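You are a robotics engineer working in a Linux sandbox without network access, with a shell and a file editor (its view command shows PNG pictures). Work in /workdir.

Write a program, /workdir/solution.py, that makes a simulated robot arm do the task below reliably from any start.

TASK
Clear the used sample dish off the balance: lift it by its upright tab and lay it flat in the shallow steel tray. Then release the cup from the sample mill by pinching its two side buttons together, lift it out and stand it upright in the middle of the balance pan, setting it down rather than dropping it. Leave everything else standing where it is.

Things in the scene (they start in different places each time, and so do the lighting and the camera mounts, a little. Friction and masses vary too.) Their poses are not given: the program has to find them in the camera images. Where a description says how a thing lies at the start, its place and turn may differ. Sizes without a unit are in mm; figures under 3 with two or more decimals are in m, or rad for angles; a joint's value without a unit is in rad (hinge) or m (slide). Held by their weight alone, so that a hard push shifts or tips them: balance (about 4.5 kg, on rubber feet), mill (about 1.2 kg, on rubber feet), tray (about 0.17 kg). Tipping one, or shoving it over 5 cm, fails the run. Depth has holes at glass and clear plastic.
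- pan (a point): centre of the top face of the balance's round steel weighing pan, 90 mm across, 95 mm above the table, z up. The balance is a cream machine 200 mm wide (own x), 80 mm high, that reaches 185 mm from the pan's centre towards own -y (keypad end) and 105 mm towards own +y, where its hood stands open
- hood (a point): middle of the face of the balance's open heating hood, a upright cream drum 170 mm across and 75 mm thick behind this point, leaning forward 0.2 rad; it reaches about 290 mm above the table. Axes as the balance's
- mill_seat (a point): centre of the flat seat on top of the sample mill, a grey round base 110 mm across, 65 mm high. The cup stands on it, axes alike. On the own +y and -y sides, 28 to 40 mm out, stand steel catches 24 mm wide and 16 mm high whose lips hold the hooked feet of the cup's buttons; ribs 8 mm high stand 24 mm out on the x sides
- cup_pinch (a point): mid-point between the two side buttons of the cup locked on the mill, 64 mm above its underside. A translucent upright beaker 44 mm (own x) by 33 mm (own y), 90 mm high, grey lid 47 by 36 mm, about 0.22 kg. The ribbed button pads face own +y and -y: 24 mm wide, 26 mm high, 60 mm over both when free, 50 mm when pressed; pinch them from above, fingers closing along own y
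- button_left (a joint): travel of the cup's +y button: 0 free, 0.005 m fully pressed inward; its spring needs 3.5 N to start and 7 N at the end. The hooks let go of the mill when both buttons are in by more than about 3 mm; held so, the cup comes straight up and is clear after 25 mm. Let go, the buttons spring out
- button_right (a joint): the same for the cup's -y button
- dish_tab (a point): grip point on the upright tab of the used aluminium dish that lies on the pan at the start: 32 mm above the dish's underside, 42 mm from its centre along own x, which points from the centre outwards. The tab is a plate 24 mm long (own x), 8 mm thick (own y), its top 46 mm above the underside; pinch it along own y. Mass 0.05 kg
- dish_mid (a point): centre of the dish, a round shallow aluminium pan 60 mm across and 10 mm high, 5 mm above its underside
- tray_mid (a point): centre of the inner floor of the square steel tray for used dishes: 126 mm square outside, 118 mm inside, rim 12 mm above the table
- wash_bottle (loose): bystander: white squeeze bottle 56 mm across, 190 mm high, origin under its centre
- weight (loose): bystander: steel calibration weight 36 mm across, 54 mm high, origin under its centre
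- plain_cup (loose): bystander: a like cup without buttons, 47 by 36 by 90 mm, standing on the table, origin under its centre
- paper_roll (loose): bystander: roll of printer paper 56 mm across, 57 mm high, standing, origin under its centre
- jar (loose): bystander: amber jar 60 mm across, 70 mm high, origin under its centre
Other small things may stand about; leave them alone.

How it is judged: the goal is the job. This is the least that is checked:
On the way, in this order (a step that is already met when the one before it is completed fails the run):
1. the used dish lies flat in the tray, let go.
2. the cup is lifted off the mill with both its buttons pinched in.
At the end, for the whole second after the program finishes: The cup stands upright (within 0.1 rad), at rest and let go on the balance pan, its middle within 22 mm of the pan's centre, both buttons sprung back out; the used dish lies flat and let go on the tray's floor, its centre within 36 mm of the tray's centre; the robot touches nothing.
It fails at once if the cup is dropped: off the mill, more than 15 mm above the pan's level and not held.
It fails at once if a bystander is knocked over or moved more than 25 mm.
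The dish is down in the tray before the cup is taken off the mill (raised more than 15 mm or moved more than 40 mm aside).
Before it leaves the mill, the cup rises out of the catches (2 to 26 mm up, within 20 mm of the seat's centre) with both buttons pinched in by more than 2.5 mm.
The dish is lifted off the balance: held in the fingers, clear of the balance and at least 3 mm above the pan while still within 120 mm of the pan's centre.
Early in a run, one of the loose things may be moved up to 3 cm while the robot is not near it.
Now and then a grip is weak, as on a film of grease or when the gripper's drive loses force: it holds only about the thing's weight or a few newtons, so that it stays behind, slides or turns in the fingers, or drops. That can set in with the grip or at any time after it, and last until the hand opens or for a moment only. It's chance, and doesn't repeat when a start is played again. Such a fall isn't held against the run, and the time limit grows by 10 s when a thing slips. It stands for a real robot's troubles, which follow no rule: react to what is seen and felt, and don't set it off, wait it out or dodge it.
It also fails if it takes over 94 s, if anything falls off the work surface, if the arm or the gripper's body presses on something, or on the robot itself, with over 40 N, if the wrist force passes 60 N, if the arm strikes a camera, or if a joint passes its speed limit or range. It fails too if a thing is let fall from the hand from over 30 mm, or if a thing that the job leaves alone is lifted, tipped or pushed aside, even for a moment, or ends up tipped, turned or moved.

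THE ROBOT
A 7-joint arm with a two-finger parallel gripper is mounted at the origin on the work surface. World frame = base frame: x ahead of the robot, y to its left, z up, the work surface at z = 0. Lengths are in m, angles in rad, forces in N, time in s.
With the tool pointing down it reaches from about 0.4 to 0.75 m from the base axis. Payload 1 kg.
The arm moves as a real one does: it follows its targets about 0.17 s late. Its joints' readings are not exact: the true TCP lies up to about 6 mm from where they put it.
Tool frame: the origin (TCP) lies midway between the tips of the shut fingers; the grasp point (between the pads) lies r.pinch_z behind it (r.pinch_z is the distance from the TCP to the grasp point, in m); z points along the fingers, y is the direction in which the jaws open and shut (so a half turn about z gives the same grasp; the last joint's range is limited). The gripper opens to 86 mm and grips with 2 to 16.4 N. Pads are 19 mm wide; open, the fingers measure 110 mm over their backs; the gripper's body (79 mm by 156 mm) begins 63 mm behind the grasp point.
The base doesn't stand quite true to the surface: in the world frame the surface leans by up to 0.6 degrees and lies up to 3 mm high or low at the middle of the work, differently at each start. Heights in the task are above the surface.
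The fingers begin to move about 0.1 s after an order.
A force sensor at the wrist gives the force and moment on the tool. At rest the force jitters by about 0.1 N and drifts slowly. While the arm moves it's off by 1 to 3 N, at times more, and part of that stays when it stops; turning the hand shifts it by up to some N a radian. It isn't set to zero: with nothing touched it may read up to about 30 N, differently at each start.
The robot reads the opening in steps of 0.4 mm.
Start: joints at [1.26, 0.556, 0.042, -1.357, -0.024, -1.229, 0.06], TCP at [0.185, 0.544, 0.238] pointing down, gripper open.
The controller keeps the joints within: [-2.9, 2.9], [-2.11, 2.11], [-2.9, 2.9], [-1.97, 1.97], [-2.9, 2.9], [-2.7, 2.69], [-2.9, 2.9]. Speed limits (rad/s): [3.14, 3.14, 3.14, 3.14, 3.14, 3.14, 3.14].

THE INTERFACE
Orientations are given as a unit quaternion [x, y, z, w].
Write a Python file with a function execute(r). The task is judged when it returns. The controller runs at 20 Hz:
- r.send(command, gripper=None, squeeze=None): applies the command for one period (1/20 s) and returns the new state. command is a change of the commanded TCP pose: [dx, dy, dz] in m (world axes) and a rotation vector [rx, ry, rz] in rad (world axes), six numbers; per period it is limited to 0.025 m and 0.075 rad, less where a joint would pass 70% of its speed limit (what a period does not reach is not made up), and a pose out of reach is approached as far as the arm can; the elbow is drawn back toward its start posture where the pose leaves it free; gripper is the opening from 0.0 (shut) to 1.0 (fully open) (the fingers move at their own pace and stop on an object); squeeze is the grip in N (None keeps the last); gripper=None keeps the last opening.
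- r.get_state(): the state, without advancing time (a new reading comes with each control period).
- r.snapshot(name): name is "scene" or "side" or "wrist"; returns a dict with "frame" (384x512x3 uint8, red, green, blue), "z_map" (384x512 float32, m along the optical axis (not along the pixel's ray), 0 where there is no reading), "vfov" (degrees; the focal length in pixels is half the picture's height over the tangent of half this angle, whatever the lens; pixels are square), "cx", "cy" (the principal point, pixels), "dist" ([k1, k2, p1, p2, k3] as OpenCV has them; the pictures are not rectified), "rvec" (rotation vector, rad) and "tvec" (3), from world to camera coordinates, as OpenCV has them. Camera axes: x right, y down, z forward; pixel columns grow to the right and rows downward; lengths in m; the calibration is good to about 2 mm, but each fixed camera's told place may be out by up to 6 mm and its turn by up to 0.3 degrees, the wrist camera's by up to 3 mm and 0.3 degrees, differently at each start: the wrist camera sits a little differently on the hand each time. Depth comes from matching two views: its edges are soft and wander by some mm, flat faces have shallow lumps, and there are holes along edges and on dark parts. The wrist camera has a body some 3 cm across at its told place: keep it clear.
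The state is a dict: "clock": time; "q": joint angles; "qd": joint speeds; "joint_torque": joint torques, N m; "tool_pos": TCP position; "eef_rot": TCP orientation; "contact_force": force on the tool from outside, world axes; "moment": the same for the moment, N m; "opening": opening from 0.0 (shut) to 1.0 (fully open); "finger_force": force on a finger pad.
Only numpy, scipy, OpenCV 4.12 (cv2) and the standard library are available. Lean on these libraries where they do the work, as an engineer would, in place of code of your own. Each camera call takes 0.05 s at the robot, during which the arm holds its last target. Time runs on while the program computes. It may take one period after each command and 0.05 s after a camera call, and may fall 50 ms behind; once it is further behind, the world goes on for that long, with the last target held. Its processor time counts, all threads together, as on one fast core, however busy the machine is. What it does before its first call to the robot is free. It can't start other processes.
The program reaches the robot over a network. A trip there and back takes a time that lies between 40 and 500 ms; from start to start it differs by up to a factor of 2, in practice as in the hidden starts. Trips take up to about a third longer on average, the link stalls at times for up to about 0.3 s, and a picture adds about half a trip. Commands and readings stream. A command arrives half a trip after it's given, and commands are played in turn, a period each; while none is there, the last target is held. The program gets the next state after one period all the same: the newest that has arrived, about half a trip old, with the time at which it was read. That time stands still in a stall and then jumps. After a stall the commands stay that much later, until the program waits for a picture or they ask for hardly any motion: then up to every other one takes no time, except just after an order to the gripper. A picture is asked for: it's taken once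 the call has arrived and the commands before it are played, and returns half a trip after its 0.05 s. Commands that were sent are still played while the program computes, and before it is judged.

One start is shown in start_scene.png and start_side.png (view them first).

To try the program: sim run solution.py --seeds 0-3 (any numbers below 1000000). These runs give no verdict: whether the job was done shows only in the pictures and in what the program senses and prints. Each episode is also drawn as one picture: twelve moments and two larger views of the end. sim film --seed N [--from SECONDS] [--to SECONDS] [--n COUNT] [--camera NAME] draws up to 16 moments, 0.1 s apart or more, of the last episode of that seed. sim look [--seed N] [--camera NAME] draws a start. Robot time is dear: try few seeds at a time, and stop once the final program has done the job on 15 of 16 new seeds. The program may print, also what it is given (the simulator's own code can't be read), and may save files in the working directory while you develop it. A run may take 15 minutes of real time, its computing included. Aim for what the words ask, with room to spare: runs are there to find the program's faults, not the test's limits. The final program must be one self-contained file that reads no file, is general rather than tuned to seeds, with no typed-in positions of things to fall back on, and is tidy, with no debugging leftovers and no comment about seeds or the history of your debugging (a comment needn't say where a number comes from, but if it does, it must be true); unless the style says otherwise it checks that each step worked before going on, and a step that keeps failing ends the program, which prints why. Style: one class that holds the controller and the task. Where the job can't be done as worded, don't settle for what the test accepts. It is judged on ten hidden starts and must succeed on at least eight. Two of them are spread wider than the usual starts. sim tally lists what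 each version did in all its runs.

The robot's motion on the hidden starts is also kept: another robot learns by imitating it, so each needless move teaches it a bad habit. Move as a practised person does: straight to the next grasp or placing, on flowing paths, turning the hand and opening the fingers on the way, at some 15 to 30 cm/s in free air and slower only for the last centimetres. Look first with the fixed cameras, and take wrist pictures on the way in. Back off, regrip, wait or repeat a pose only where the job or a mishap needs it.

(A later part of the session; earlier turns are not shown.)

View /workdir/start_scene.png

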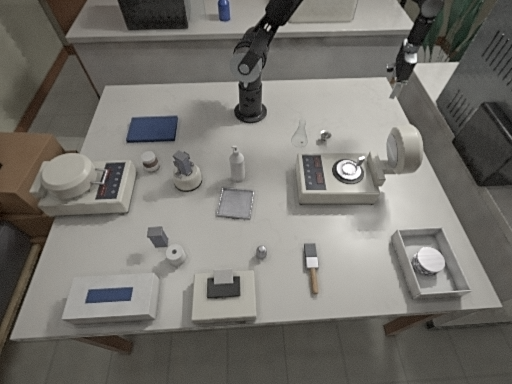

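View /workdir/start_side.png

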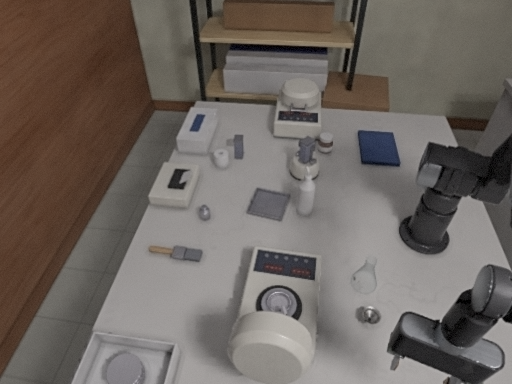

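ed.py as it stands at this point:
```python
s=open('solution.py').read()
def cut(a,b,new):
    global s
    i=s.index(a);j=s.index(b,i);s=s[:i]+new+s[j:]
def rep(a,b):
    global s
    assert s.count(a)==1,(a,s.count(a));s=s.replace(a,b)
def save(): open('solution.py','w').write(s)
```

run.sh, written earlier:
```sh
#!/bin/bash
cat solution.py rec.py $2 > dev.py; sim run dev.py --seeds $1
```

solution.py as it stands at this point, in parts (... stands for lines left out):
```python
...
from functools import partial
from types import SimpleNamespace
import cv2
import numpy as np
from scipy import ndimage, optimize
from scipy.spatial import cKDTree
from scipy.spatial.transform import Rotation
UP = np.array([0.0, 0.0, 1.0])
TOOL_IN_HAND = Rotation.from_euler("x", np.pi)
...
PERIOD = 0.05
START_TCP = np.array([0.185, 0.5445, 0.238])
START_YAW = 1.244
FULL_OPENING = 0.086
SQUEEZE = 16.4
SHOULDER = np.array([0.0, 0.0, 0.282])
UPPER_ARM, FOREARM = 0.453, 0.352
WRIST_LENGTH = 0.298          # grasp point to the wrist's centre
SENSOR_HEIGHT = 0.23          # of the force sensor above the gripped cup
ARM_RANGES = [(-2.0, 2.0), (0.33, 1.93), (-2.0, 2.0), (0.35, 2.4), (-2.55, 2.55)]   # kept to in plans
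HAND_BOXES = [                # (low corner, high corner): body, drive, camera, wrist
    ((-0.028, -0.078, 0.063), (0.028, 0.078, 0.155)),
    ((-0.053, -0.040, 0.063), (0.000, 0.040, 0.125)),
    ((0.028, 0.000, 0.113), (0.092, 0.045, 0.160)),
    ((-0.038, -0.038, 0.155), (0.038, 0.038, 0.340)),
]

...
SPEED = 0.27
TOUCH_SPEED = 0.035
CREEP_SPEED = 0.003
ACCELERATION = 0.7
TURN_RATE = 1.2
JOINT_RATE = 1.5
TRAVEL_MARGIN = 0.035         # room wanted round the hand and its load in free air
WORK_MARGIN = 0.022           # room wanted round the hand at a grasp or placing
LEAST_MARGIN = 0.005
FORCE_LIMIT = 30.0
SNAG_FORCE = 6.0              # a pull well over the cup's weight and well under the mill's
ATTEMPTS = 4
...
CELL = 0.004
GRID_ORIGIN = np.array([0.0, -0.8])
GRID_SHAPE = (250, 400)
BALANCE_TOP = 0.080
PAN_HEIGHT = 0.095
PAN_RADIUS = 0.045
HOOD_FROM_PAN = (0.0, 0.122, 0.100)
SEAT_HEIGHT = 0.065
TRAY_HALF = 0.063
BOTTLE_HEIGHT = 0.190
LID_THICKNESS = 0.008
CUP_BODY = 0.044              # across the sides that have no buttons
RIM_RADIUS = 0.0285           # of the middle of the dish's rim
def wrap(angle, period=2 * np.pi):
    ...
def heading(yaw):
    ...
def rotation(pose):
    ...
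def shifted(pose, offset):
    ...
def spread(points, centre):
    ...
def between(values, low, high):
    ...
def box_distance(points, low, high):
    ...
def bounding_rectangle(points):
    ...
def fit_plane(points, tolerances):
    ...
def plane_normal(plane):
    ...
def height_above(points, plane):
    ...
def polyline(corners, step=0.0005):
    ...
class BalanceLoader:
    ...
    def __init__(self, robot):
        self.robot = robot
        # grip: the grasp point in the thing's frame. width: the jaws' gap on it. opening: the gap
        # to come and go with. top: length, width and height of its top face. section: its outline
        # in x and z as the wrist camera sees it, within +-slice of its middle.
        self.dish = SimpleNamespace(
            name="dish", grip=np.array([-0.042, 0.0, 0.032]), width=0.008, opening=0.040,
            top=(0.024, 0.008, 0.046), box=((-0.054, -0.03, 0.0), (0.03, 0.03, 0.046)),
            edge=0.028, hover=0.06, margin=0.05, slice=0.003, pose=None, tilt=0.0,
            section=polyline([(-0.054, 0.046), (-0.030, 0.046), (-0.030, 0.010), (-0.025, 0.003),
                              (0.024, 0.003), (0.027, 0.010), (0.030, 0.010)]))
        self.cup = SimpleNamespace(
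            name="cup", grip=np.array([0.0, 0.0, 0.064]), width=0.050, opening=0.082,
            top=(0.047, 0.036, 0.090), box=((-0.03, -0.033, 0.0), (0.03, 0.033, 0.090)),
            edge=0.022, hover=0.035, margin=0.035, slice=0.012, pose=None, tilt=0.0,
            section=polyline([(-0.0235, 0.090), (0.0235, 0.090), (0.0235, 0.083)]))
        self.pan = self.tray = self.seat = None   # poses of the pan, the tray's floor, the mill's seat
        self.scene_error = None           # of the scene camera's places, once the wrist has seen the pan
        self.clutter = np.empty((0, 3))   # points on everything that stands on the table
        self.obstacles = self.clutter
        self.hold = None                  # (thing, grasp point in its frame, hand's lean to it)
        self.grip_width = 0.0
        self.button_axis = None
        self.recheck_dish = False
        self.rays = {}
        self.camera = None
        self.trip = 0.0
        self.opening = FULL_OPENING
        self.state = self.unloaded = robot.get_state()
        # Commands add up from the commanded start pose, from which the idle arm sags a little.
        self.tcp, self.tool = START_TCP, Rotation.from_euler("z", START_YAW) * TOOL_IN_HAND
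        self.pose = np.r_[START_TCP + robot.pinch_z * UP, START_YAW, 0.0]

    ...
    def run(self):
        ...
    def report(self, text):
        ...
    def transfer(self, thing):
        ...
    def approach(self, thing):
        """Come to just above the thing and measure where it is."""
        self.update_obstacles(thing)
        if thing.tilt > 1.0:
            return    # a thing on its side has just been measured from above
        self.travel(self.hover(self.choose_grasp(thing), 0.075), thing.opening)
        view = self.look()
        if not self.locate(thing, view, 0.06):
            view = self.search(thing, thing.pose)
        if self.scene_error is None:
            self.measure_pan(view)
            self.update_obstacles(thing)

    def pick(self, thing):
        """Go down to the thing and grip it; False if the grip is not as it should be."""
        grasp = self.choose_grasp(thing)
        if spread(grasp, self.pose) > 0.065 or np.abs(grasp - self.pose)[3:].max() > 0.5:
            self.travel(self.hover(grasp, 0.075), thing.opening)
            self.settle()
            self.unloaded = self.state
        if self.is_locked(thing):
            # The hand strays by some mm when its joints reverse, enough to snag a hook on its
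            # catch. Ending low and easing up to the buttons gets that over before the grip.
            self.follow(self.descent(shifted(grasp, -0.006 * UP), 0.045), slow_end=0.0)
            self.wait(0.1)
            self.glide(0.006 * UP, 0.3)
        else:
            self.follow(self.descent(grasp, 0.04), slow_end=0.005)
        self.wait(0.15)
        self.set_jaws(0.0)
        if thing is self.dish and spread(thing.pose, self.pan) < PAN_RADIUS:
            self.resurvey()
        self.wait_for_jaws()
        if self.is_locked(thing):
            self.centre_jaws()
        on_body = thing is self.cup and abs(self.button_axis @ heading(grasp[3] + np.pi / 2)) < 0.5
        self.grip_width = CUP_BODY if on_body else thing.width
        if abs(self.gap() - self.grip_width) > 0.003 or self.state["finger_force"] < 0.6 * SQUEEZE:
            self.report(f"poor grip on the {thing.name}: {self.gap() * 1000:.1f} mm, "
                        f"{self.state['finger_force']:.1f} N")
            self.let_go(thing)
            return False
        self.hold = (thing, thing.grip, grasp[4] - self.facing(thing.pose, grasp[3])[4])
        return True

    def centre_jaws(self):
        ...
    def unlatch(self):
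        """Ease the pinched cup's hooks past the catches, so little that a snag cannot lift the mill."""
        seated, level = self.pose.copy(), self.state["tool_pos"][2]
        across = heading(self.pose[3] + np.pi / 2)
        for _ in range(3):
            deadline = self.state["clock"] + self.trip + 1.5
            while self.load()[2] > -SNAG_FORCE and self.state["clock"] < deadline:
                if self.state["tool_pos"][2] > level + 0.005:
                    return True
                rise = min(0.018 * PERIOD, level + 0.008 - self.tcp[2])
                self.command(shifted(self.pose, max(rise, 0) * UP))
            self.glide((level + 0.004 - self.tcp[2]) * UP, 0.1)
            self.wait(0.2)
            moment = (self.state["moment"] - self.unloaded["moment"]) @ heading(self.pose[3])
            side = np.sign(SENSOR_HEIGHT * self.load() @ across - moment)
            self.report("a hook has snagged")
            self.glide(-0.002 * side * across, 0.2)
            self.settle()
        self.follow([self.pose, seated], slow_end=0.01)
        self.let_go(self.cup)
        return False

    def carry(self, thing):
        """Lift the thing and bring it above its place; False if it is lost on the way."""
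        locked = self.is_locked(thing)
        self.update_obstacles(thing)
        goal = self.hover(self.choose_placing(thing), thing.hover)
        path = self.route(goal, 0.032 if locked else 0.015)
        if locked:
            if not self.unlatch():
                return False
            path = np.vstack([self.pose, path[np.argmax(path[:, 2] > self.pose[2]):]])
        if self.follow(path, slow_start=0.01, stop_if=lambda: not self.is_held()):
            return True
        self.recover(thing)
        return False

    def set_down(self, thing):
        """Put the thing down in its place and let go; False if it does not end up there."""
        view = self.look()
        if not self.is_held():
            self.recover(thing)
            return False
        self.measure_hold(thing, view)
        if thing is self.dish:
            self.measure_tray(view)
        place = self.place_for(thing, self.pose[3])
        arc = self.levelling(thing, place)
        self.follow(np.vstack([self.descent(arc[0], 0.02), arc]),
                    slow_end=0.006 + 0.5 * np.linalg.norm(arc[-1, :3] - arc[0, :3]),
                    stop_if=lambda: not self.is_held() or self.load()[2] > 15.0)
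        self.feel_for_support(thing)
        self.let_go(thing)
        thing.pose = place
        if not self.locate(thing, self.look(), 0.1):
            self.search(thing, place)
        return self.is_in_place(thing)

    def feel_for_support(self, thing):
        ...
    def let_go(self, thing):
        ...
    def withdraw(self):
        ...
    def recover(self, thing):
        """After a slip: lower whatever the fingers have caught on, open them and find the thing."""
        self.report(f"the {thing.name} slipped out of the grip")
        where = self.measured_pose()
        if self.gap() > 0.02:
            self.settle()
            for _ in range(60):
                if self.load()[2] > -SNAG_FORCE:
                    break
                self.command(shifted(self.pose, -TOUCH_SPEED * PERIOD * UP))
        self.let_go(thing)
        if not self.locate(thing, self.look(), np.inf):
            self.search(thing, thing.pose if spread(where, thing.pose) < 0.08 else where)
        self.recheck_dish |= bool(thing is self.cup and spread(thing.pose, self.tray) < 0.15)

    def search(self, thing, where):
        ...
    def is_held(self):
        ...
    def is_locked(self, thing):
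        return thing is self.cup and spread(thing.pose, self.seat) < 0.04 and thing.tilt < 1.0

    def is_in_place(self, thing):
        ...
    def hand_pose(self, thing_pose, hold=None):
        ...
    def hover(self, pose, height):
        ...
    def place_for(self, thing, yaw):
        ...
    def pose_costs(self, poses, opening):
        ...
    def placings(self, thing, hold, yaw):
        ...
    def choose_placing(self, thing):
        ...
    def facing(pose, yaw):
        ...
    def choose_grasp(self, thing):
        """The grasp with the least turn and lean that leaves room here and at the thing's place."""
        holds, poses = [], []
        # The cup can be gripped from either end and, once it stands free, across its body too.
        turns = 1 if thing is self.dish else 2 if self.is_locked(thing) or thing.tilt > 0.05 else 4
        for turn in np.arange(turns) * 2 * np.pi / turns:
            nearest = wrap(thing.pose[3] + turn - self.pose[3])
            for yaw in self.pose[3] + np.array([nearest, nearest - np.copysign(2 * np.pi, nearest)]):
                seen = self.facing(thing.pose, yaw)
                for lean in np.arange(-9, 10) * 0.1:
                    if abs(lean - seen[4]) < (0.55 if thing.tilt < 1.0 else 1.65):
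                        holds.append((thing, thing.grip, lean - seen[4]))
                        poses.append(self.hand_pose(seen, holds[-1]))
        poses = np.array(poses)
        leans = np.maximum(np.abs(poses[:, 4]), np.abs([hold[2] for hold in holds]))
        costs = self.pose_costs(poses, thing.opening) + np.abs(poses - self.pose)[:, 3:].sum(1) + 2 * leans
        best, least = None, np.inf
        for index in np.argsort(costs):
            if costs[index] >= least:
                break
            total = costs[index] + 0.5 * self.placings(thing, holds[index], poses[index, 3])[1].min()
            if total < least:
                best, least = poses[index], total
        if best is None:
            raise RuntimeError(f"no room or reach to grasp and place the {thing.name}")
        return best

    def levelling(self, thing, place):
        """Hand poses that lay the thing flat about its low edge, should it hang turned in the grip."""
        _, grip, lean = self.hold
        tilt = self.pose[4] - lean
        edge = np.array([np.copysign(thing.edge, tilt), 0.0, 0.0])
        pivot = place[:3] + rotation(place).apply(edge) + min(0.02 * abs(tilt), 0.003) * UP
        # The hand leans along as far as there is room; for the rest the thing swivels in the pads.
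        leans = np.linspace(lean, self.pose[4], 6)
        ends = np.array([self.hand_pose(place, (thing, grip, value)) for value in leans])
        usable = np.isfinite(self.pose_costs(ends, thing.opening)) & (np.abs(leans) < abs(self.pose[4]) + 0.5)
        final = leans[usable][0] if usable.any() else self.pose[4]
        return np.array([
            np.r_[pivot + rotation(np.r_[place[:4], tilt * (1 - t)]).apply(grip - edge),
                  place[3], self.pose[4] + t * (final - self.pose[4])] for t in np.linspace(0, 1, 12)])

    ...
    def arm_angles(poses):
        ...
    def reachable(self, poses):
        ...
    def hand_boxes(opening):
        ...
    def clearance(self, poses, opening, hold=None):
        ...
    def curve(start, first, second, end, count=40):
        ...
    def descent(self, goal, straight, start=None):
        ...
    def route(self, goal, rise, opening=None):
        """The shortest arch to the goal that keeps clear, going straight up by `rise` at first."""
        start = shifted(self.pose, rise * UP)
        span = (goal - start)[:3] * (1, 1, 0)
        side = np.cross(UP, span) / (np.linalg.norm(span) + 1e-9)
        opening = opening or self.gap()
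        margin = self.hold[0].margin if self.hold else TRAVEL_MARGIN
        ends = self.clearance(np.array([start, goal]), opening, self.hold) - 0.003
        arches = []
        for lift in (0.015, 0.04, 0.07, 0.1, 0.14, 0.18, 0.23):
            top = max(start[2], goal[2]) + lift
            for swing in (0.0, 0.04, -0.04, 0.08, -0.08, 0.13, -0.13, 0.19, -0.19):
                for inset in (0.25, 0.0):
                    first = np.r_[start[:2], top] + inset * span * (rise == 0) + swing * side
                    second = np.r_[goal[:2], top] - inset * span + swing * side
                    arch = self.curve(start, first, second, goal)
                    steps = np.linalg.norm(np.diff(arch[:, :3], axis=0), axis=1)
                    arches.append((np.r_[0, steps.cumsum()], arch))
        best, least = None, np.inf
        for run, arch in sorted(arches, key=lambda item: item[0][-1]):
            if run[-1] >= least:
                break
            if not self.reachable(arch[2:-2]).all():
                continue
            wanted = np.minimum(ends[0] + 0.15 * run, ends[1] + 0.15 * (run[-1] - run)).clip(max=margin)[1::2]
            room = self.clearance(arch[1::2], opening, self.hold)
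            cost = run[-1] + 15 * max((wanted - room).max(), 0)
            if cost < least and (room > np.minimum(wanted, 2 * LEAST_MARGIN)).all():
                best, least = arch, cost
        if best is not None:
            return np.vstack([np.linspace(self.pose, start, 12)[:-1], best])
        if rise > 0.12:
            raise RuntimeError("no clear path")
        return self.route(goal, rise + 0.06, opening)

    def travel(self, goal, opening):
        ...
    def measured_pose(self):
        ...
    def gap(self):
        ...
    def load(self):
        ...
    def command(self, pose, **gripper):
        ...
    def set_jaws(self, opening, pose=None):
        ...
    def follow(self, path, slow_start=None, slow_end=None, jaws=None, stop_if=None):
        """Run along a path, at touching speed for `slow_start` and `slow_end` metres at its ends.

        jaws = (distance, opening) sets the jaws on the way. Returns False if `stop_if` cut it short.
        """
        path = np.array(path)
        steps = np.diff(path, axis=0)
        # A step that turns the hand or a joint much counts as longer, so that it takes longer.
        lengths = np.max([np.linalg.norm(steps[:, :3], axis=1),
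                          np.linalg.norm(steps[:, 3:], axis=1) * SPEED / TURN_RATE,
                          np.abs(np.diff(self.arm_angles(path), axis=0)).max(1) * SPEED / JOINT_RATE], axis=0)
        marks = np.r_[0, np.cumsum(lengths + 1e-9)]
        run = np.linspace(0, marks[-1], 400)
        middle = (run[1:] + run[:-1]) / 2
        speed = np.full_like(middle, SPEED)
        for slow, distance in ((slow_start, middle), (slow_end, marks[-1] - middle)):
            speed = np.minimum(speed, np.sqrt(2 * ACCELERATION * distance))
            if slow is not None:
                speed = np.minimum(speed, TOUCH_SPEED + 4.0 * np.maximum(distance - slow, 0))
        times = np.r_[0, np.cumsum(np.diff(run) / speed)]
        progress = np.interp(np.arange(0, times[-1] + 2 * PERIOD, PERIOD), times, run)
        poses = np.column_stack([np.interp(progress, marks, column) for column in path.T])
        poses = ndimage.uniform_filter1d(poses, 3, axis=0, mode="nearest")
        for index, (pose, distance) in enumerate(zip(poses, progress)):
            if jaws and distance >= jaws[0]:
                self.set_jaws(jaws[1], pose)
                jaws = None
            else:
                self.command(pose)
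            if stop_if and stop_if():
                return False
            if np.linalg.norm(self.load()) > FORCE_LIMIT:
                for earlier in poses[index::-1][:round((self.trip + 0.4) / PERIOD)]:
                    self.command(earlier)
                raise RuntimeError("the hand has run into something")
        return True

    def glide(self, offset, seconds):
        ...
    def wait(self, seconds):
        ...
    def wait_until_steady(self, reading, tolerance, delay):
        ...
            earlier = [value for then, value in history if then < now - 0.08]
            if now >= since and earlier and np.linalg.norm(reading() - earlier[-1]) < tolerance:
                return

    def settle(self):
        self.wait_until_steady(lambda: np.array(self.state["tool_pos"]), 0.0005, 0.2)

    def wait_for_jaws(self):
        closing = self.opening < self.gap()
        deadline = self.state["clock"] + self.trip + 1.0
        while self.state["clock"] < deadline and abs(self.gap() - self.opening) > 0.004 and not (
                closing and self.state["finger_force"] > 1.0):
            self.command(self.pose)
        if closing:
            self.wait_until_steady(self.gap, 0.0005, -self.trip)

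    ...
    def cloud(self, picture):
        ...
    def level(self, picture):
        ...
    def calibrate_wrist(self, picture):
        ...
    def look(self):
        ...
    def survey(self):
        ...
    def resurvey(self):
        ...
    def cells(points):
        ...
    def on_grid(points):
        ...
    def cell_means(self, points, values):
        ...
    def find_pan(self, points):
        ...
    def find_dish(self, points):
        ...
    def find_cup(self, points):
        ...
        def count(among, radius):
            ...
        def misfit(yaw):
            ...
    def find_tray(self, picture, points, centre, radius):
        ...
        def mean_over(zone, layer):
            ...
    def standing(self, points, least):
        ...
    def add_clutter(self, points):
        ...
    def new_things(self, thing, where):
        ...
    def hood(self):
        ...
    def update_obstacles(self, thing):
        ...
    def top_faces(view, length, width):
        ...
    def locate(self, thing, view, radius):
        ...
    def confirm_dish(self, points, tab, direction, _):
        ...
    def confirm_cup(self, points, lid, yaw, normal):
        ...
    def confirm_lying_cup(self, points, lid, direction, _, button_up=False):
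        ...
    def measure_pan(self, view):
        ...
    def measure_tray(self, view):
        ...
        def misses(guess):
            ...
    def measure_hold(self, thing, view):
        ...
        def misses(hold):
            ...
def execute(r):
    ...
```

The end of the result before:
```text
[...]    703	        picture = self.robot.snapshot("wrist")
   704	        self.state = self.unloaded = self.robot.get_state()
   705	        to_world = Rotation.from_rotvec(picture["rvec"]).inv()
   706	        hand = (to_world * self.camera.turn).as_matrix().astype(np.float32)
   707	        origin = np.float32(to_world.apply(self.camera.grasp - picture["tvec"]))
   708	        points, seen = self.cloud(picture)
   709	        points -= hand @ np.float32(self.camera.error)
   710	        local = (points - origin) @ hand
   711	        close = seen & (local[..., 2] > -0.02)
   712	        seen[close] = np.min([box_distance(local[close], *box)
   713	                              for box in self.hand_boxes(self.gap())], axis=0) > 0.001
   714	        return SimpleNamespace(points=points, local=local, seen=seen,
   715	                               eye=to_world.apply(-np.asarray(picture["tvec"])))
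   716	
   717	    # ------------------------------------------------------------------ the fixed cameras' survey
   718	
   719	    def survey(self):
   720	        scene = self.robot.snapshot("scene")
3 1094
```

```bash
cd /workdir; python3 - <<'E'
from ed import *
import ed
rep("""        if thing.tilt > 1.0:
            return    # a thing on its side has just been measured from above
""","""        if self.is_lying(thing):
            return    # it has just been measured from above, a better view than the leaning hand's
""")
rep("""            self.let_go(thing)
            return False
        self.hold =""","""            self.let_go(thing)
            if self.is_lying(thing):
                self.search(thing, grasp)
            return False
        self.hold =""")
rep("""        return thing is self.cup and spread(thing.pose, self.seat) < 0.04 and thing.tilt < 1.0
""","""        return thing is self.cup and spread(thing.pose, self.seat) < 0.04 and not self.is_lying(thing)

    @staticmethod
    def is_lying(thing):
        return thing.tilt > 1.0
""")
rep("(0.55 if thing.tilt < 1.0 else 1.65)","(1.65 if self.is_lying(thing) else 0.55)")
rep("""        if self.follow(path, slow_start=0.01, stop_if=lambda: not self.is_held()):
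""","""
        def trouble():
            over_mill = locked and spread(self.state["tool_pos"], self.seat) < 0.02
            return not self.is_held() or (over_mill and self.load()[2] < -1.5 * SNAG_FORCE)

        if self.follow(path, slow_start=0.01, stop_if=trouble):
""")
rep('f"the {thing.name} slipped out of the grip"','f"the {thing.name} has slipped or stuck"')
rep('''"""Ease the pinched cup's hooks past the catches, so little that a snag cannot lift the mill."""''',
'''"""Ease the pinched cup's hooks past the lips of the catches; False if they will not pass.

        The command stays within a few millimetres of the seat until the hand has followed it, so
        that a snagged hook does not hoist the mill. The moment tells which hook it is.
        """''')
cut("        # grip: the grasp point","        self.dish =","""        # grip: the grasp point. width: the jaws' gap on it. opening: the gap to come and go with.
        # top: length, width and height of its top face. box: its bounds. edge: half the length of
        # its underside. hover: the height at which it pauses over its place. margin: the room to
        # keep while carrying it. section: its outline in x and z within +-slice of its middle, as
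        # the wrist camera sees it. pose, tilt: how it was last seen.
""")
cut("        self.pan = self.tray = self.seat","        self.opening = FULL_OPENING","""        self.pan = self.tray = self.seat = None   # poses of the pan, tray floor and mill seat
        self.scene_error = None           # the scene camera's offset, once the wrist has seen the pan
        self.clutter = np.empty((0, 3))   # points on what stands on the table
        self.obstacles = self.clutter
        self.hold = None                  # (thing, grasp point in its frame, hand's lean to it)
        self.grip_width = 0.0             # the jaws' gap that the present grip should have
        self.button_axis = None           # the line through the cup's buttons
        self.recheck_dish = False         # set if the cup has fallen near the tray
        self.rays = {}                    # each camera's pixel rays
        self.camera = None                # how the wrist camera sits on the hand
        self.trip = 0.0                   # the network's round trip
""")
rep("ARM_RANGES = [(-2.0, 2.0), (0.33, 1.93), (-2.0, 2.0), (0.35, 2.4), (-2.55, 2.55)]   # kept to in plans\n","# Ranges that plans keep to: base, elbow, wrist roll, wrist pitch, last joint\nARM_RANGES = [(-2.0, 2.0), (0.33, 1.93), (-2.0, 2.0), (0.35, 2.4), (-2.55, 2.55)]\n")
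rep("""        usable = np.isfinite(self.pose_costs(ends, thing.opening)) & (np.abs(leans) < abs(self.pose[4]) + 0.5)
""","""        usable = np.isfinite(self.pose_costs(ends, thing.opening))
        usable &= np.abs(leans) < abs(self.pose[4]) + 0.5
""")
rep("""            wanted = np.minimum(ends[0] + 0.15 * run, ends[1] + 0.15 * (run[-1] - run)).clip(max=margin)[1::2]
""","""            # Near its ends a path need only draw away from what is close there.
            wanted = np.minimum(ends[0] + 0.15 * run, ends[1] + 0.15 * (run[-1] - run))
            wanted = np.minimum(wanted[1::2], margin)
""")
rep("""        lengths = np.max([np.linalg.norm(steps[:, :3], axis=1),
                          np.linalg.norm(steps[:, 3:], axis=1) * SPEED / TURN_RATE,
                          np.abs(np.diff(self.arm_angles(path), axis=0)).max(1) * SPEED / JOINT_RATE], axis=0)
""","""        joint_steps = np.abs(np.diff(self.arm_angles(path), axis=0)).max(1)
        lengths = np.max([np.linalg.norm(steps[:, :3], axis=1),
                          np.linalg.norm(steps[:, 3:], axis=1) * SPEED / TURN_RATE,
                          joint_steps * SPEED / JOINT_RATE], axis=0)
""")
rep("""    def wait_for_jaws(self):
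""",'''    def wait_for_jaws(self):
        """Hold still until the jaws have reached their opening or come to rest on something."""
''')
save()
E
sed -n '/def survey/,$p' solution.py; awk 'length>108{print NR": "length}' solution.py
cat > inj2.py <<'E'
_u=BalanceLoader.unlatch; _p=BalanceLoader.pick; _d=set()
def _mode(s): return int(abs(s.trip)*1e4+abs(s.seat[0])*1e4)%4
def unlatch(s):
    if _mode(s)<2 and not _d:
        _d.add(1); sg=1 if _mode(s) else -1; print('INJECT shift',sg); s.glide(sg*.003*heading(s.pose[3]+np.pi/2),.2); s.wait(.3)
    return _u(s)
def pick(s,t):
    if t is s.cup and _mode(s)>=2 and not _d:
        _d.add(1); sg=1 if _mode(s)==2 else -1; print('INJECT pose error',sg); t.pose[:3]+=sg*.0035*heading(t.pose[3]+np.pi/2)
    return _p(s,t)
BalanceLoader.unlatch=unlatch; BalanceLoader.pick=pick
E
./run.sh 205,223,212,201,209,210 inj2.py | grep -v drawn
```

```text
    def survey(self):
        scene = self.robot.snapshot("scene")
        started = self.robot.get_state()["clock"]
        side, wrist = self.robot.snapshot("side"), self.robot.snapshot("wrist")
        self.state = self.unloaded = self.robot.get_state()
        self.trip = max((self.state["clock"] - started) / 2 - 0.05, 0.06) / 1.5
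        self.calibrate_wrist(wrist)
        points = self.level(scene)
        self.pan = self.find_pan(points)
        self.dish.pose = self.find_dish(points)
        self.cup.pose = self.find_cup(points)
        self.seat = self.cup.pose.copy()
        self.tray = self.find_tray(scene, points, SHOULDER, 0.85)
        if self.tray is None:
            raise RuntimeError("no tray in sight")
        self.add_clutter(points)
        self.add_clutter(self.level(side))

    def resurvey(self):
        """Look the table over again, as something may have been moved since the start."""
        scene = self.robot.snapshot("scene")
        points = self.level(scene)
        self.add_clutter(points - self.scene_error)
        tray = self.find_tray(scene, points, shifted(self.tray, self.scene_error), 0.045)
        if tray is not None:
            self.tray = shifted(tray, -self.scene_error)

    @staticmethod
    def cells(points):
        return tuple(((points[:, :2] - GRID_ORIGIN) / CELL).astype(int).T)

    @staticmethod
    def on_grid(points):
        return between(points[..., :2], GRID_ORIGIN, GRID_ORIGIN + CELL * (np.array(GRID_SHAPE) - 1)).all(-1)

    def cell_means(self, points, values):
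        """Maps of the mean value in each cell of the table, and of the cells that have one."""
        counts, sums = np.zeros((2, *GRID_SHAPE), np.float32)
        np.add.at(counts, self.cells(points), 1)
        np.add.at(sums, self.cells(points), values)
        return sums / np.maximum(counts, 1), np.float32(counts > 0)

    def find_pan(self, points):
        """The pan of the balance whose hood stands open, from the outline of the balance's top."""
        top = points[np.abs(points[:, 2] - BALANCE_TOP) < 0.008]
        mask = np.zeros(GRID_SHAPE, np.uint8)
        mask[self.cells(top)] = 1
        mask = cv2.morphologyEx(mask, cv2.MORPH_CLOSE, np.ones((3, 3)))
        mask = cv2.morphologyEx(mask, cv2.MORPH_OPEN, np.ones((5, 5)))
        labels = ndimage.label(mask)[0][self.cells(top)]
        tall = points[between(points[:, 2], 0.2, 0.3)]
        best, most = None, 50
        for label in np.flatnonzero(np.bincount(labels)[1:] > 500) + 1:
            centre, length, width, direction = bounding_rectangle(top[labels == label])
            if abs(length - 0.28) > 0.04 or abs(width - 0.2) > 0.03:
                continue
            for back in (direction, direction + np.pi):
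                pan = np.r_[centre, PAN_HEIGHT] + (0.185 - length / 2) * heading(back)
                hood = np.sum(spread(tall, pan + 0.15 * heading(back)) < 0.09)
                if hood > most:
                    best, most = np.r_[pan, back - np.pi / 2, 0.0], hood
        if best is None:
            raise RuntimeError("no balance with an open hood in sight")
        return best

    def find_dish(self, points):
        """The dish on the pan, turned as its tab shows."""
        tab = points[between(spread(points, self.pan), 0.015, 0.068)
                     & between(points[:, 2] - PAN_HEIGHT, 0.018, 0.052)]
        if len(tab) < 3:
            raise RuntimeError("no dish on the pan")
        near = np.linalg.norm(tab[:, None, :2] - tab[None, :, :2], axis=2) < 0.012
        tab = tab[near[(near @ (tab[:, 2] - PAN_HEIGHT) ** 2).argmax()]].mean(0)
        yaw = np.arctan2(self.pan[1] - tab[1], self.pan[0] - tab[0])
        return np.r_[self.pan[:3], yaw, 0.0]

    def find_cup(self, points):
        """The cup on the mill: a small lid at the right height with the mill's top round it."""
        lid_height = SEAT_HEIGHT + self.cup.top[2]
        lids = points[np.abs(points[:, 2] - lid_height) < 0.006]
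        seats = points[between(points[:, 2] - SEAT_HEIGHT, -0.02, 0.006)]

        def count(among, radius):
            return cKDTree(among[:, :2]).query_ball_point(lids[:, :2], radius, return_length=True)

        scores = (np.minimum(2 * count(lids, 0.03) - count(lids, 0.06), count(seats, 0.056))
                  + 0.1 * count(lids, 0.015))
        if not len(lids) or scores.max() < 40:
            raise RuntimeError("no cup on the mill in sight")
        lid = lids[spread(lids, lids[scores.argmax()]) < 0.04]
        centre = np.r_[lid[:, :2].mean(0), SEAT_HEIGHT]
        upper = points[(spread(points, centre) < 0.04) & (points[:, 2] > SEAT_HEIGHT + 0.06)] - centre
        boxes = (((-0.022, -0.017, 0.084), (0.022, 0.017, 0.1)), ((-0.011, -0.029, 0.05), (0.011, 0.029, 0.078)))

        def misfit(yaw):
            local = Rotation.from_euler("z", -yaw).apply(upper)
            return np.minimum(np.min([box_distance(local, *box) for box in boxes], axis=0), 0.004).sum()

        return np.r_[centre, min(np.linspace(0, np.pi, 36, endpoint=False), key=misfit), 0.0]

    def find_tray(self, picture, points, centre, radius):
        """The tray: a square with a sharp outline that stands a few millimetres proud of the table."""
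        grey = cv2.cvtColor(picture["frame"], cv2.COLOR_RGB2GRAY).astype(np.float32)
        contrast = cv2.morphologyEx(np.log(grey + 10), cv2.MORPH_GRADIENT, np.ones((3, 3)))
        raw, seen = self.cloud(picture)
        seen &= (np.abs(raw[..., 2]) < 0.03) & self.on_grid(raw)
        edges = self.cell_means(raw[seen], np.minimum(contrast[seen], 0.25))
        low = points[points[:, 2] < 0.013]
        heights = self.cell_means(low, low[:, 2])
        places = np.moveaxis(np.indices(GRID_SHAPE), 0, -1) * CELL + GRID_ORIGIN + CELL / 2
        allowed = (spread(places, SHOULDER) > 0.3) & (spread(places, centre) < radius)

        def mean_over(zone, layer):
            values, known = (cv2.filter2D(part, -1, np.float32(zone / zone.sum())) for part in layer)
            return np.where(known > 0.4, values / np.maximum(known, 0.4), np.nan)

        u, v = np.mgrid[-30:31, -30:31] * CELL
        best, most = None, 2e-4
        for yaw in np.radians(np.arange(0, 90, 15)):
            out = np.maximum(np.abs(u * np.cos(yaw) + v * np.sin(yaw)),
                             np.abs(v * np.cos(yaw) - u * np.sin(yaw))) - TRAY_HALF
            inside = mean_over(out < 0, heights)
            step = inside - mean_over(between(out, 0.004, 0.02), heights)
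            outline = mean_over(between(out, -0.008, 0.004), edges) - 0.07
            scores = np.nan_to_num(step.clip(min=0) * outline) * (allowed & (inside < 0.009))
            peak = np.unravel_index(scores.argmax(), GRID_SHAPE)
            if scores[peak] > most:
                best, most = np.r_[places[peak], 0.003, yaw, 0.0], scores[peak]
        return best

    def standing(self, points, least):
        """A thinned cloud of what stands on the table, but for the robot, the hood and stray points.

        The mill's seat and the pan are left bare. `least` is the number of points to believe a voxel.
        """
        robot = (spread(points, SHOULDER) < 0.2) | (
            (spread(points, self.pose) < 0.15) & (points[:, 2] > self.pose[2] - 0.07))
        cup = (spread(points, self.seat) < 0.06) & (points[:, 2] > SEAT_HEIGHT + 0.02)
        dish = (spread(points, self.pan) < 0.075) & (points[:, 2] > BALANCE_TOP + 0.005)
        hood = (spread(points, self.hood().mean(0)) < 0.13) & (points[:, 2] > 0.135)
        points = points[between(points[:, 2], 0.02, 0.22) & (spread(points, SHOULDER) < 0.95)
                        & ~(robot | cup | dish | hood)]
        voxels = np.int32((points - np.r_[GRID_ORIGIN, 0]) / 0.012) @ (200 * 200, 200, 1)
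        _, first, counts = np.unique(voxels, return_index=True, return_counts=True)
        points = points[first[counts >= least]]
        return points[cKDTree(points).query_ball_point(points, 0.025, return_length=True) >= 3]

    def add_clutter(self, points):
        points = self.standing(points, 3)
        # The wash bottle's spout is too thin for the depth map: raise tall things to its height.
        points = np.vstack([points, points[points[:, 2] > 0.15] * (1, 1, 0) + BOTTLE_HEIGHT * UP])
        if len(self.clutter):
            points = points[cKDTree(self.clutter).query(points)[0] > 0.008]
        self.clutter = np.vstack([self.clutter, points])

    def new_things(self, thing, where):
        """Places near the given one where the scene camera shows something new, largest first."""
        self.update_obstacles(thing)
        points = self.standing(self.level(self.robot.snapshot("scene")) - self.scene_error, 2)
        points = points[(cKDTree(self.obstacles).query(points)[0] > 0.02) & between(points[:, 2], 0.025, 0.14)
                        & (spread(points, where) < 0.28)]
        places = []
        while len(points) >= 3:
            near = max((spread(points, point) < 0.06 for point in points), key=np.sum)
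            if near.sum() < 3:
                break
            places.append(points[near, :2].mean(0))
            points = points[~near]
        return places

    def hood(self):
        """Points on the open hood's face and round side."""
        angles = np.linspace(0, 2 * np.pi, 48, endpoint=False)
        rings = [(0.085, depth) for depth in np.linspace(0, 0.075, 6)] + [(0.07, 0), (0.05, 0), (0.03, 0)]
        drum = np.vstack([np.c_[radius * np.cos(angles), np.full(48, depth), radius * np.sin(angles)]
                          for radius, depth in rings])
        drum = Rotation.from_euler("x", 0.2).apply(drum) + HOOD_FROM_PAN
        return rotation(self.pan).apply(drum) + self.pan[:3]

    def update_obstacles(self, thing):
        """What to keep clear of while working on the thing: the clutter, the hood, the other thing."""
        other = self.cup if thing is self.dish else self.dish
        block = np.stack(np.meshgrid(*np.linspace(*other.box, 6).T), axis=-1).reshape(-1, 3)
        self.obstacles = np.vstack([self.clutter, self.hood(),
                                    rotation(other.pose).apply(block) + other.pose[:3]])

    # ------------------------------------------------------------------ wrist measurements

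    @staticmethod
    def top_faces(view, length, width):
        """Yield the centre, lengthwise yaw and normal of each upward face of about the given size."""
        heights = cv2.medianBlur(np.where(view.seen, view.points[..., 2], np.float32(-1)), 5)
        flat = (cv2.morphologyEx(heights, cv2.MORPH_GRADIENT, np.ones((3, 3))) < 0.0016) & view.seen
        labels = ndimage.label(flat)[0]
        sizes = np.bincount(labels.ravel())
        for label, bounds in enumerate(ndimage.find_objects(labels), 1):
            if not 30 < sizes[label] < 20000:
                continue
            window = tuple(slice(max(bound.start - 4, 0), bound.stop + 4) for bound in bounds)
            points = view.points[window]
            plane = fit_plane(points[labels[window] == label], (0.02, 0.003))
            face = points[view.seen[window] & (np.abs(height_above(points, plane)) < 0.0015)]
            if len(face) < 30:
                continue
            normal = plane_normal(plane)
            to_world = Rotation.align_vectors([normal], [UP])[0]
            face = to_world.apply(face, inverse=True)
            centre, long, short, direction = bounding_rectangle(face)
            if not (-0.007 < long - length < 0.003 and -0.004 < short - width < 0.0045):
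                continue
            # Edges that face away from the camera are eaten into; those facing it are true.
            centre = np.r_[centre, np.median(face[:, 2])]
            sight = to_world.apply(view.eye, inverse=True) - centre
            for axis, missing in ((heading(direction), length - long),
                                  (heading(direction + np.pi / 2), width - short)):
                centre -= axis * np.clip(sight @ axis / 0.02, -1, 1) * np.clip(missing / 2, 0, 0.002)
            along = to_world.apply(heading(direction))
            yield to_world.apply(centre), np.arctan2(along[1], along[0]), normal

    def locate(self, thing, view, radius):
        """Update the thing's pose if the view shows it within `radius` of where it was."""
        view = SimpleNamespace(points=view.points, eye=view.eye,
                               seen=view.seen & (spread(view.points, thing.pose) < radius + 0.08))
        points = view.points[view.seen]
        length, width, _ = thing.top
        signs = [((length, width), self.confirm_dish)] if thing is self.dish else [
            ((length, width), self.confirm_cup),
            ((width, LID_THICKNESS), self.confirm_lying_cup),
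            ((length, LID_THICKNESS), partial(self.confirm_lying_cup, button_up=True))]
        for size, confirm in signs:
            for top, yaw, normal in self.top_faces(view, *size):
                found = confirm(points[spread(points, top) < 0.095], top, yaw, normal)
                if found and spread(found[0], thing.pose) < radius:
                    origin, yaw, normal = found
                    thing.tilt = np.arccos(normal[2])
                    lean = np.arctan2(normal @ heading(yaw), normal[2]) if thing.tilt > 0.05 else 0.0
                    thing.pose = np.r_[origin, yaw, lean]
                    return True
        return False

    def confirm_dish(self, points, tab, direction, _):
        """Origin, yaw and normal of the dish, if a floor with a round rim adjoins the tab."""
        for yaw in (direction, direction + np.pi):
            centre = tab - self.dish.grip[0] * heading(yaw)
            floor = points[spread(points, centre) < 0.015]
            if len(floor) < 50 or abs(tab[2] - np.median(floor[:, 2]) - 0.043) > 0.02:
                continue
            plane = fit_plane(floor, (0.01, 0.002))
            normal = plane_normal(plane)
            to_world = Rotation.align_vectors([normal], [UP])[0]
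            local = to_world.apply(points - tab, inverse=True)
            level = np.median((floor - tab) @ normal)
            centre = -self.dish.grip[0] * heading(yaw)
            rim = local[between(local[:, 2] - level, 0.004, 0.009) & (spread(local, centre) < 0.04)]
            if len(rim) < 50 or abs(level + 0.043) > 0.005:
                continue
            centre = optimize.least_squares(lambda guess: spread(rim, guess) - RIM_RADIUS, centre[:2],
                                            loss="cauchy", f_scale=0.001, x_scale=0.01).x
            ring = rim[np.abs(spread(rim, centre) - RIM_RADIUS) < 0.003, :2] - centre
            sectors = np.unique(np.floor(np.arctan2(ring[:, 1], ring[:, 0]) * 6 / np.pi))
            if len(sectors) >= 9 and len(ring) > 0.4 * len(rim):
                along = to_world.apply(np.r_[centre, 0] / np.linalg.norm(centre))
                origin = tab - self.dish.grip[0] * along - self.dish.top[2] * normal
                return origin, np.arctan2(along[1], along[0]), normal
        return None

    def confirm_cup(self, points, lid, yaw, normal):
        """Origin, yaw and normal of the cup, if sprung-out buttons show below the lid."""
        across = np.cross(normal, heading(yaw))
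        across /= np.linalg.norm(across)
        local = (points - lid) @ np.c_[np.cross(across, normal), across, normal]
        buttons = ((np.abs(local[:, 0]) < 0.013) & between(np.abs(local[:, 1]), 0.026, 0.034)
                   & between(local[:, 2], -0.019, -0.008))
        if buttons.sum() < 15:
            return None
        self.button_axis = across
        return lid - self.cup.top[2] * (normal if normal[2] < np.cos(0.05) else UP), yaw, normal

    def confirm_lying_cup(self, points, lid, direction, _, button_up=False):
        """The cup on its side, if its buttons and base lie as they should beside the lid's edge."""
        length = self.cup.top[2] - LID_THICKNESS / 2
        depth = self.cup.top[1 if button_up else 0] / 2
        for yaw in (direction + np.pi / 2, direction - np.pi / 2):
            along, across, height = Rotation.from_euler("z", -yaw).apply(points - lid).T
            if button_up:
                outer = (np.abs(across) < 0.012) & between(height, 0.009, 0.017)
                flank = between(np.abs(across), 0.013, 0.019) & (np.abs(height) < 0.003)
            else:
                outer = between(np.abs(across), 0.026, 0.032) & between(height, -0.015, -0.009)
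                flank = (np.abs(across) < 0.01) & (height > -0.03)
            buttons = [np.sum(outer & between(along, -0.035, -0.009) & (side * across > 0)) for side in (-1, 1)]
            # Further along, the legs are slimmer than the buttons and the body gives no depth.
            misfits = np.sum((outer | flank) & between(along, -0.07, -0.046))
            base = points[(np.abs(along + length) < 0.008) & (np.abs(across) < 0.028) & (np.abs(height) < 0.01)]
            if min(*buttons, len(base)) >= 15 and sum(buttons) > 2 * misfits:
                base = base[base[:, 2] > np.median(base[:, 2]) - 0.002]
                axis = lid - np.r_[bounding_rectangle(base)[0], np.median(base[:, 2]) + 0.002]
                axis /= np.linalg.norm(axis)
                yaw = np.arctan2(axis[1], axis[0])
                self.button_axis = UP if button_up else heading(yaw + np.pi / 2)
                return lid - length * axis - depth * UP, yaw, axis
        return None

    def measure_pan(self, view):
        """Refine the pan's place from the face that shows round the dish, and the survey with it."""
        level = (view.seen & (spread(view.points, self.pan) < 0.07)
                 & (np.abs(view.points[..., 2] - self.dish.pose[2]) < 0.002))
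        face = view.points[ndimage.binary_opening(level, np.ones((3, 3)))]
        centre, radius = cv2.minEnclosingCircle(face[:, :2].copy()) if len(face) else (None, 0.0)
        if abs(radius - PAN_RADIUS) > 0.006:
            self.report("the pan's edge is unclear from close by: going by the survey")
            centre = self.pan[:2]
        self.scene_error = np.r_[self.pan[:2] - centre, 0.0]
        self.pan[:3] = *centre, self.dish.pose[2]
        self.clutter -= self.scene_error
        for pose in (self.tray, self.seat, self.cup.pose):
            pose[:3] -= self.scene_error

    def measure_tray(self, view):
        """Refine the tray's place from its rim and floor."""
        points = view.points[view.seen][::3]
        points = points[(spread(points, self.tray) < 0.115) & (points[:, 2] < 0.035)]
        floor = points[spread(points, self.tray) < 0.048]
        if len(floor) < 50:
            raise RuntimeError("the tray's floor is hidden")
        plane = fit_plane(floor, (0.004, 0.002))
        rim = points[between(points[:, 2] - plane @ np.r_[self.tray[:2], 1], 0.005, 0.013)]

        def misses(guess):
            local = Rotation.from_euler("z", -guess[2]).apply(rim - np.r_[guess[:2], 0])
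            return np.abs(local[:, :2]).max(1) - (TRAY_HALF - 0.002)

        guess = self.tray[[0, 1, 3]]
        if len(rim) > 50:
            for scale in (0.006, 0.002):
                guess = optimize.least_squares(misses, guess, loss="cauchy", f_scale=scale,
                                               x_scale=(0.01, 0.01, 0.1)).x
        if len(rim) <= 50 or np.mean(np.abs(misses(guess)) < 0.004) < 0.5:
            self.report("the tray's rim is unclear from close by: going by the survey")
            guess = self.tray[[0, 1, 3]]
        self.tray = np.r_[guess[:2], plane @ np.r_[guess[:2], 1], guess[2], 0.0]

    def measure_hold(self, thing, view):
        """Find how the thing has slid and turned between the pads, if the view shows it."""
        local = view.local[view.seen]
        reach = 0.09 if thing is self.dish else 0.05
        points = local[(np.abs(local[:, 1]) < thing.slice) & (np.linalg.norm(local, axis=1) < reach)][:, ::2]
        if len(points) < 60 or self.hold[2] > 0.6:
            return
        points = points[::len(points) // 150 + 1]
        outline = cKDTree(thing.section)

        def misses(hold):
            x, z, lean = hold
            c, s = np.cos(lean), np.sin(lean)
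            return outline.query(points @ np.array([[c, -s], [s, c]]) + (x, z))[0]

        fits = []
        for turn in (0.0, -0.35, -0.7, -1.05, 0.35):
            guess = (thing.grip[0], thing.grip[2], self.hold[2] + turn)
            fit = optimize.least_squares(misses, guess, loss="soft_l1", f_scale=0.001,
                                         x_scale=(0.01, 0.01, 0.2), max_nfev=25)
            fits.append((np.mean(fit.fun < 0.002), *fit.x))
            if fits[-1][0] > 0.85:
                break
        share, x, z, lean = max(fits)
        if share > 0.6:
            if abs(lean - self.hold[2]) > 0.1 or np.hypot(x - thing.grip[0], z - thing.grip[2]) > 0.007:
                self.report(f"the {thing.name} has shifted in the grip, turning by "
                            f"{self.hold[2] - lean:.2f} rad")
            self.hold = (thing, np.array([x, 0.0, z]), lean)


def execute(r):
    cv2.setNumThreads(1)
    BalanceLoader(r).run()
775: 109
834: 113
901: 110
1032: 112
1035: 112
1088: 109
seed 205: ran (28.62 s, 0.5 s of it while the program computed)
  peaks (forces smoothed over 0.04 s; joint_speed as a share of its limit): {'wrist_N': 7.48, 'joint_speed': 0.21}
  printed:
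      9.0 s  the dish has shifted in the grip, turning by 0.20 rad
     13.1 s  the dish is in its place
    INJECT shift -1
     25.1 s  the cup is in its place
     26.6 s  done
    TAG 071784
seed 223: ran (7.44 s, 0.42 s of it while the program computed)
  peaks (forces smoothed over 0.04 s; joint_speed as a share of its limit): {'wrist_N': 2.8, 'joint_speed': 0.17}
  printed:
      5.5 s  stopped: no room or reach to put the dish down
    TAG 042751
seed 212: ran (24.47 s, 0.62 s of it while the program computed)
  peaks (forces smoothed over 0.04 s; joint_speed as a share of its limit): {'wrist_N': 3.1, 'joint_speed': 0.22}
  printed:
     11.4 s  the dish is in its place
    INJECT pose error 1
     21.2 s  the cup is in its place
     22.6 s  done
    TAG 111851
seed 201: ran (25.27 s, 0.42 s of it while the program computed)
  peaks (forces smoothed over 0.04 s; joint_speed as a share of its limit): {'wrist_N': 3.77, 'joint_speed': 0.2}
  printed:
     10.7 s  the dish is in its place
    INJECT shift 1
     21.8 s  the cup is in its place
     23.3 s  done
    TAG 016883
seed 209: ran (25.08 s, 0.54 s of it while the program computed)
  peaks (forces smoothed over 0.04 s; joint_speed as a share of its limit): {'wrist_N': 5.64, 'joint_speed': 0.29}
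  printed:
     11.1 s  the dish is in its place
    INJECT shift -1
     21.8 s  the cup is in its place
     23.3 s  done
    TAG 069104
seed 210: ran (28.52 s, 0.46 s of it while the program computed)
  peaks (forces smoothed over 0.04 s; joint_speed as a share of its limit): {'wrist_N': 11.09, 'joint_speed': 0.44}
  printed:
     11.9 s  the dish is in its place
    INJECT shift -1
     17.6 s  a hook has snagged
     18.6 s  a hook has snagged
     25.1 s  the cup is in its place
     26.6 s  done
    TAG 070270
6 run
```

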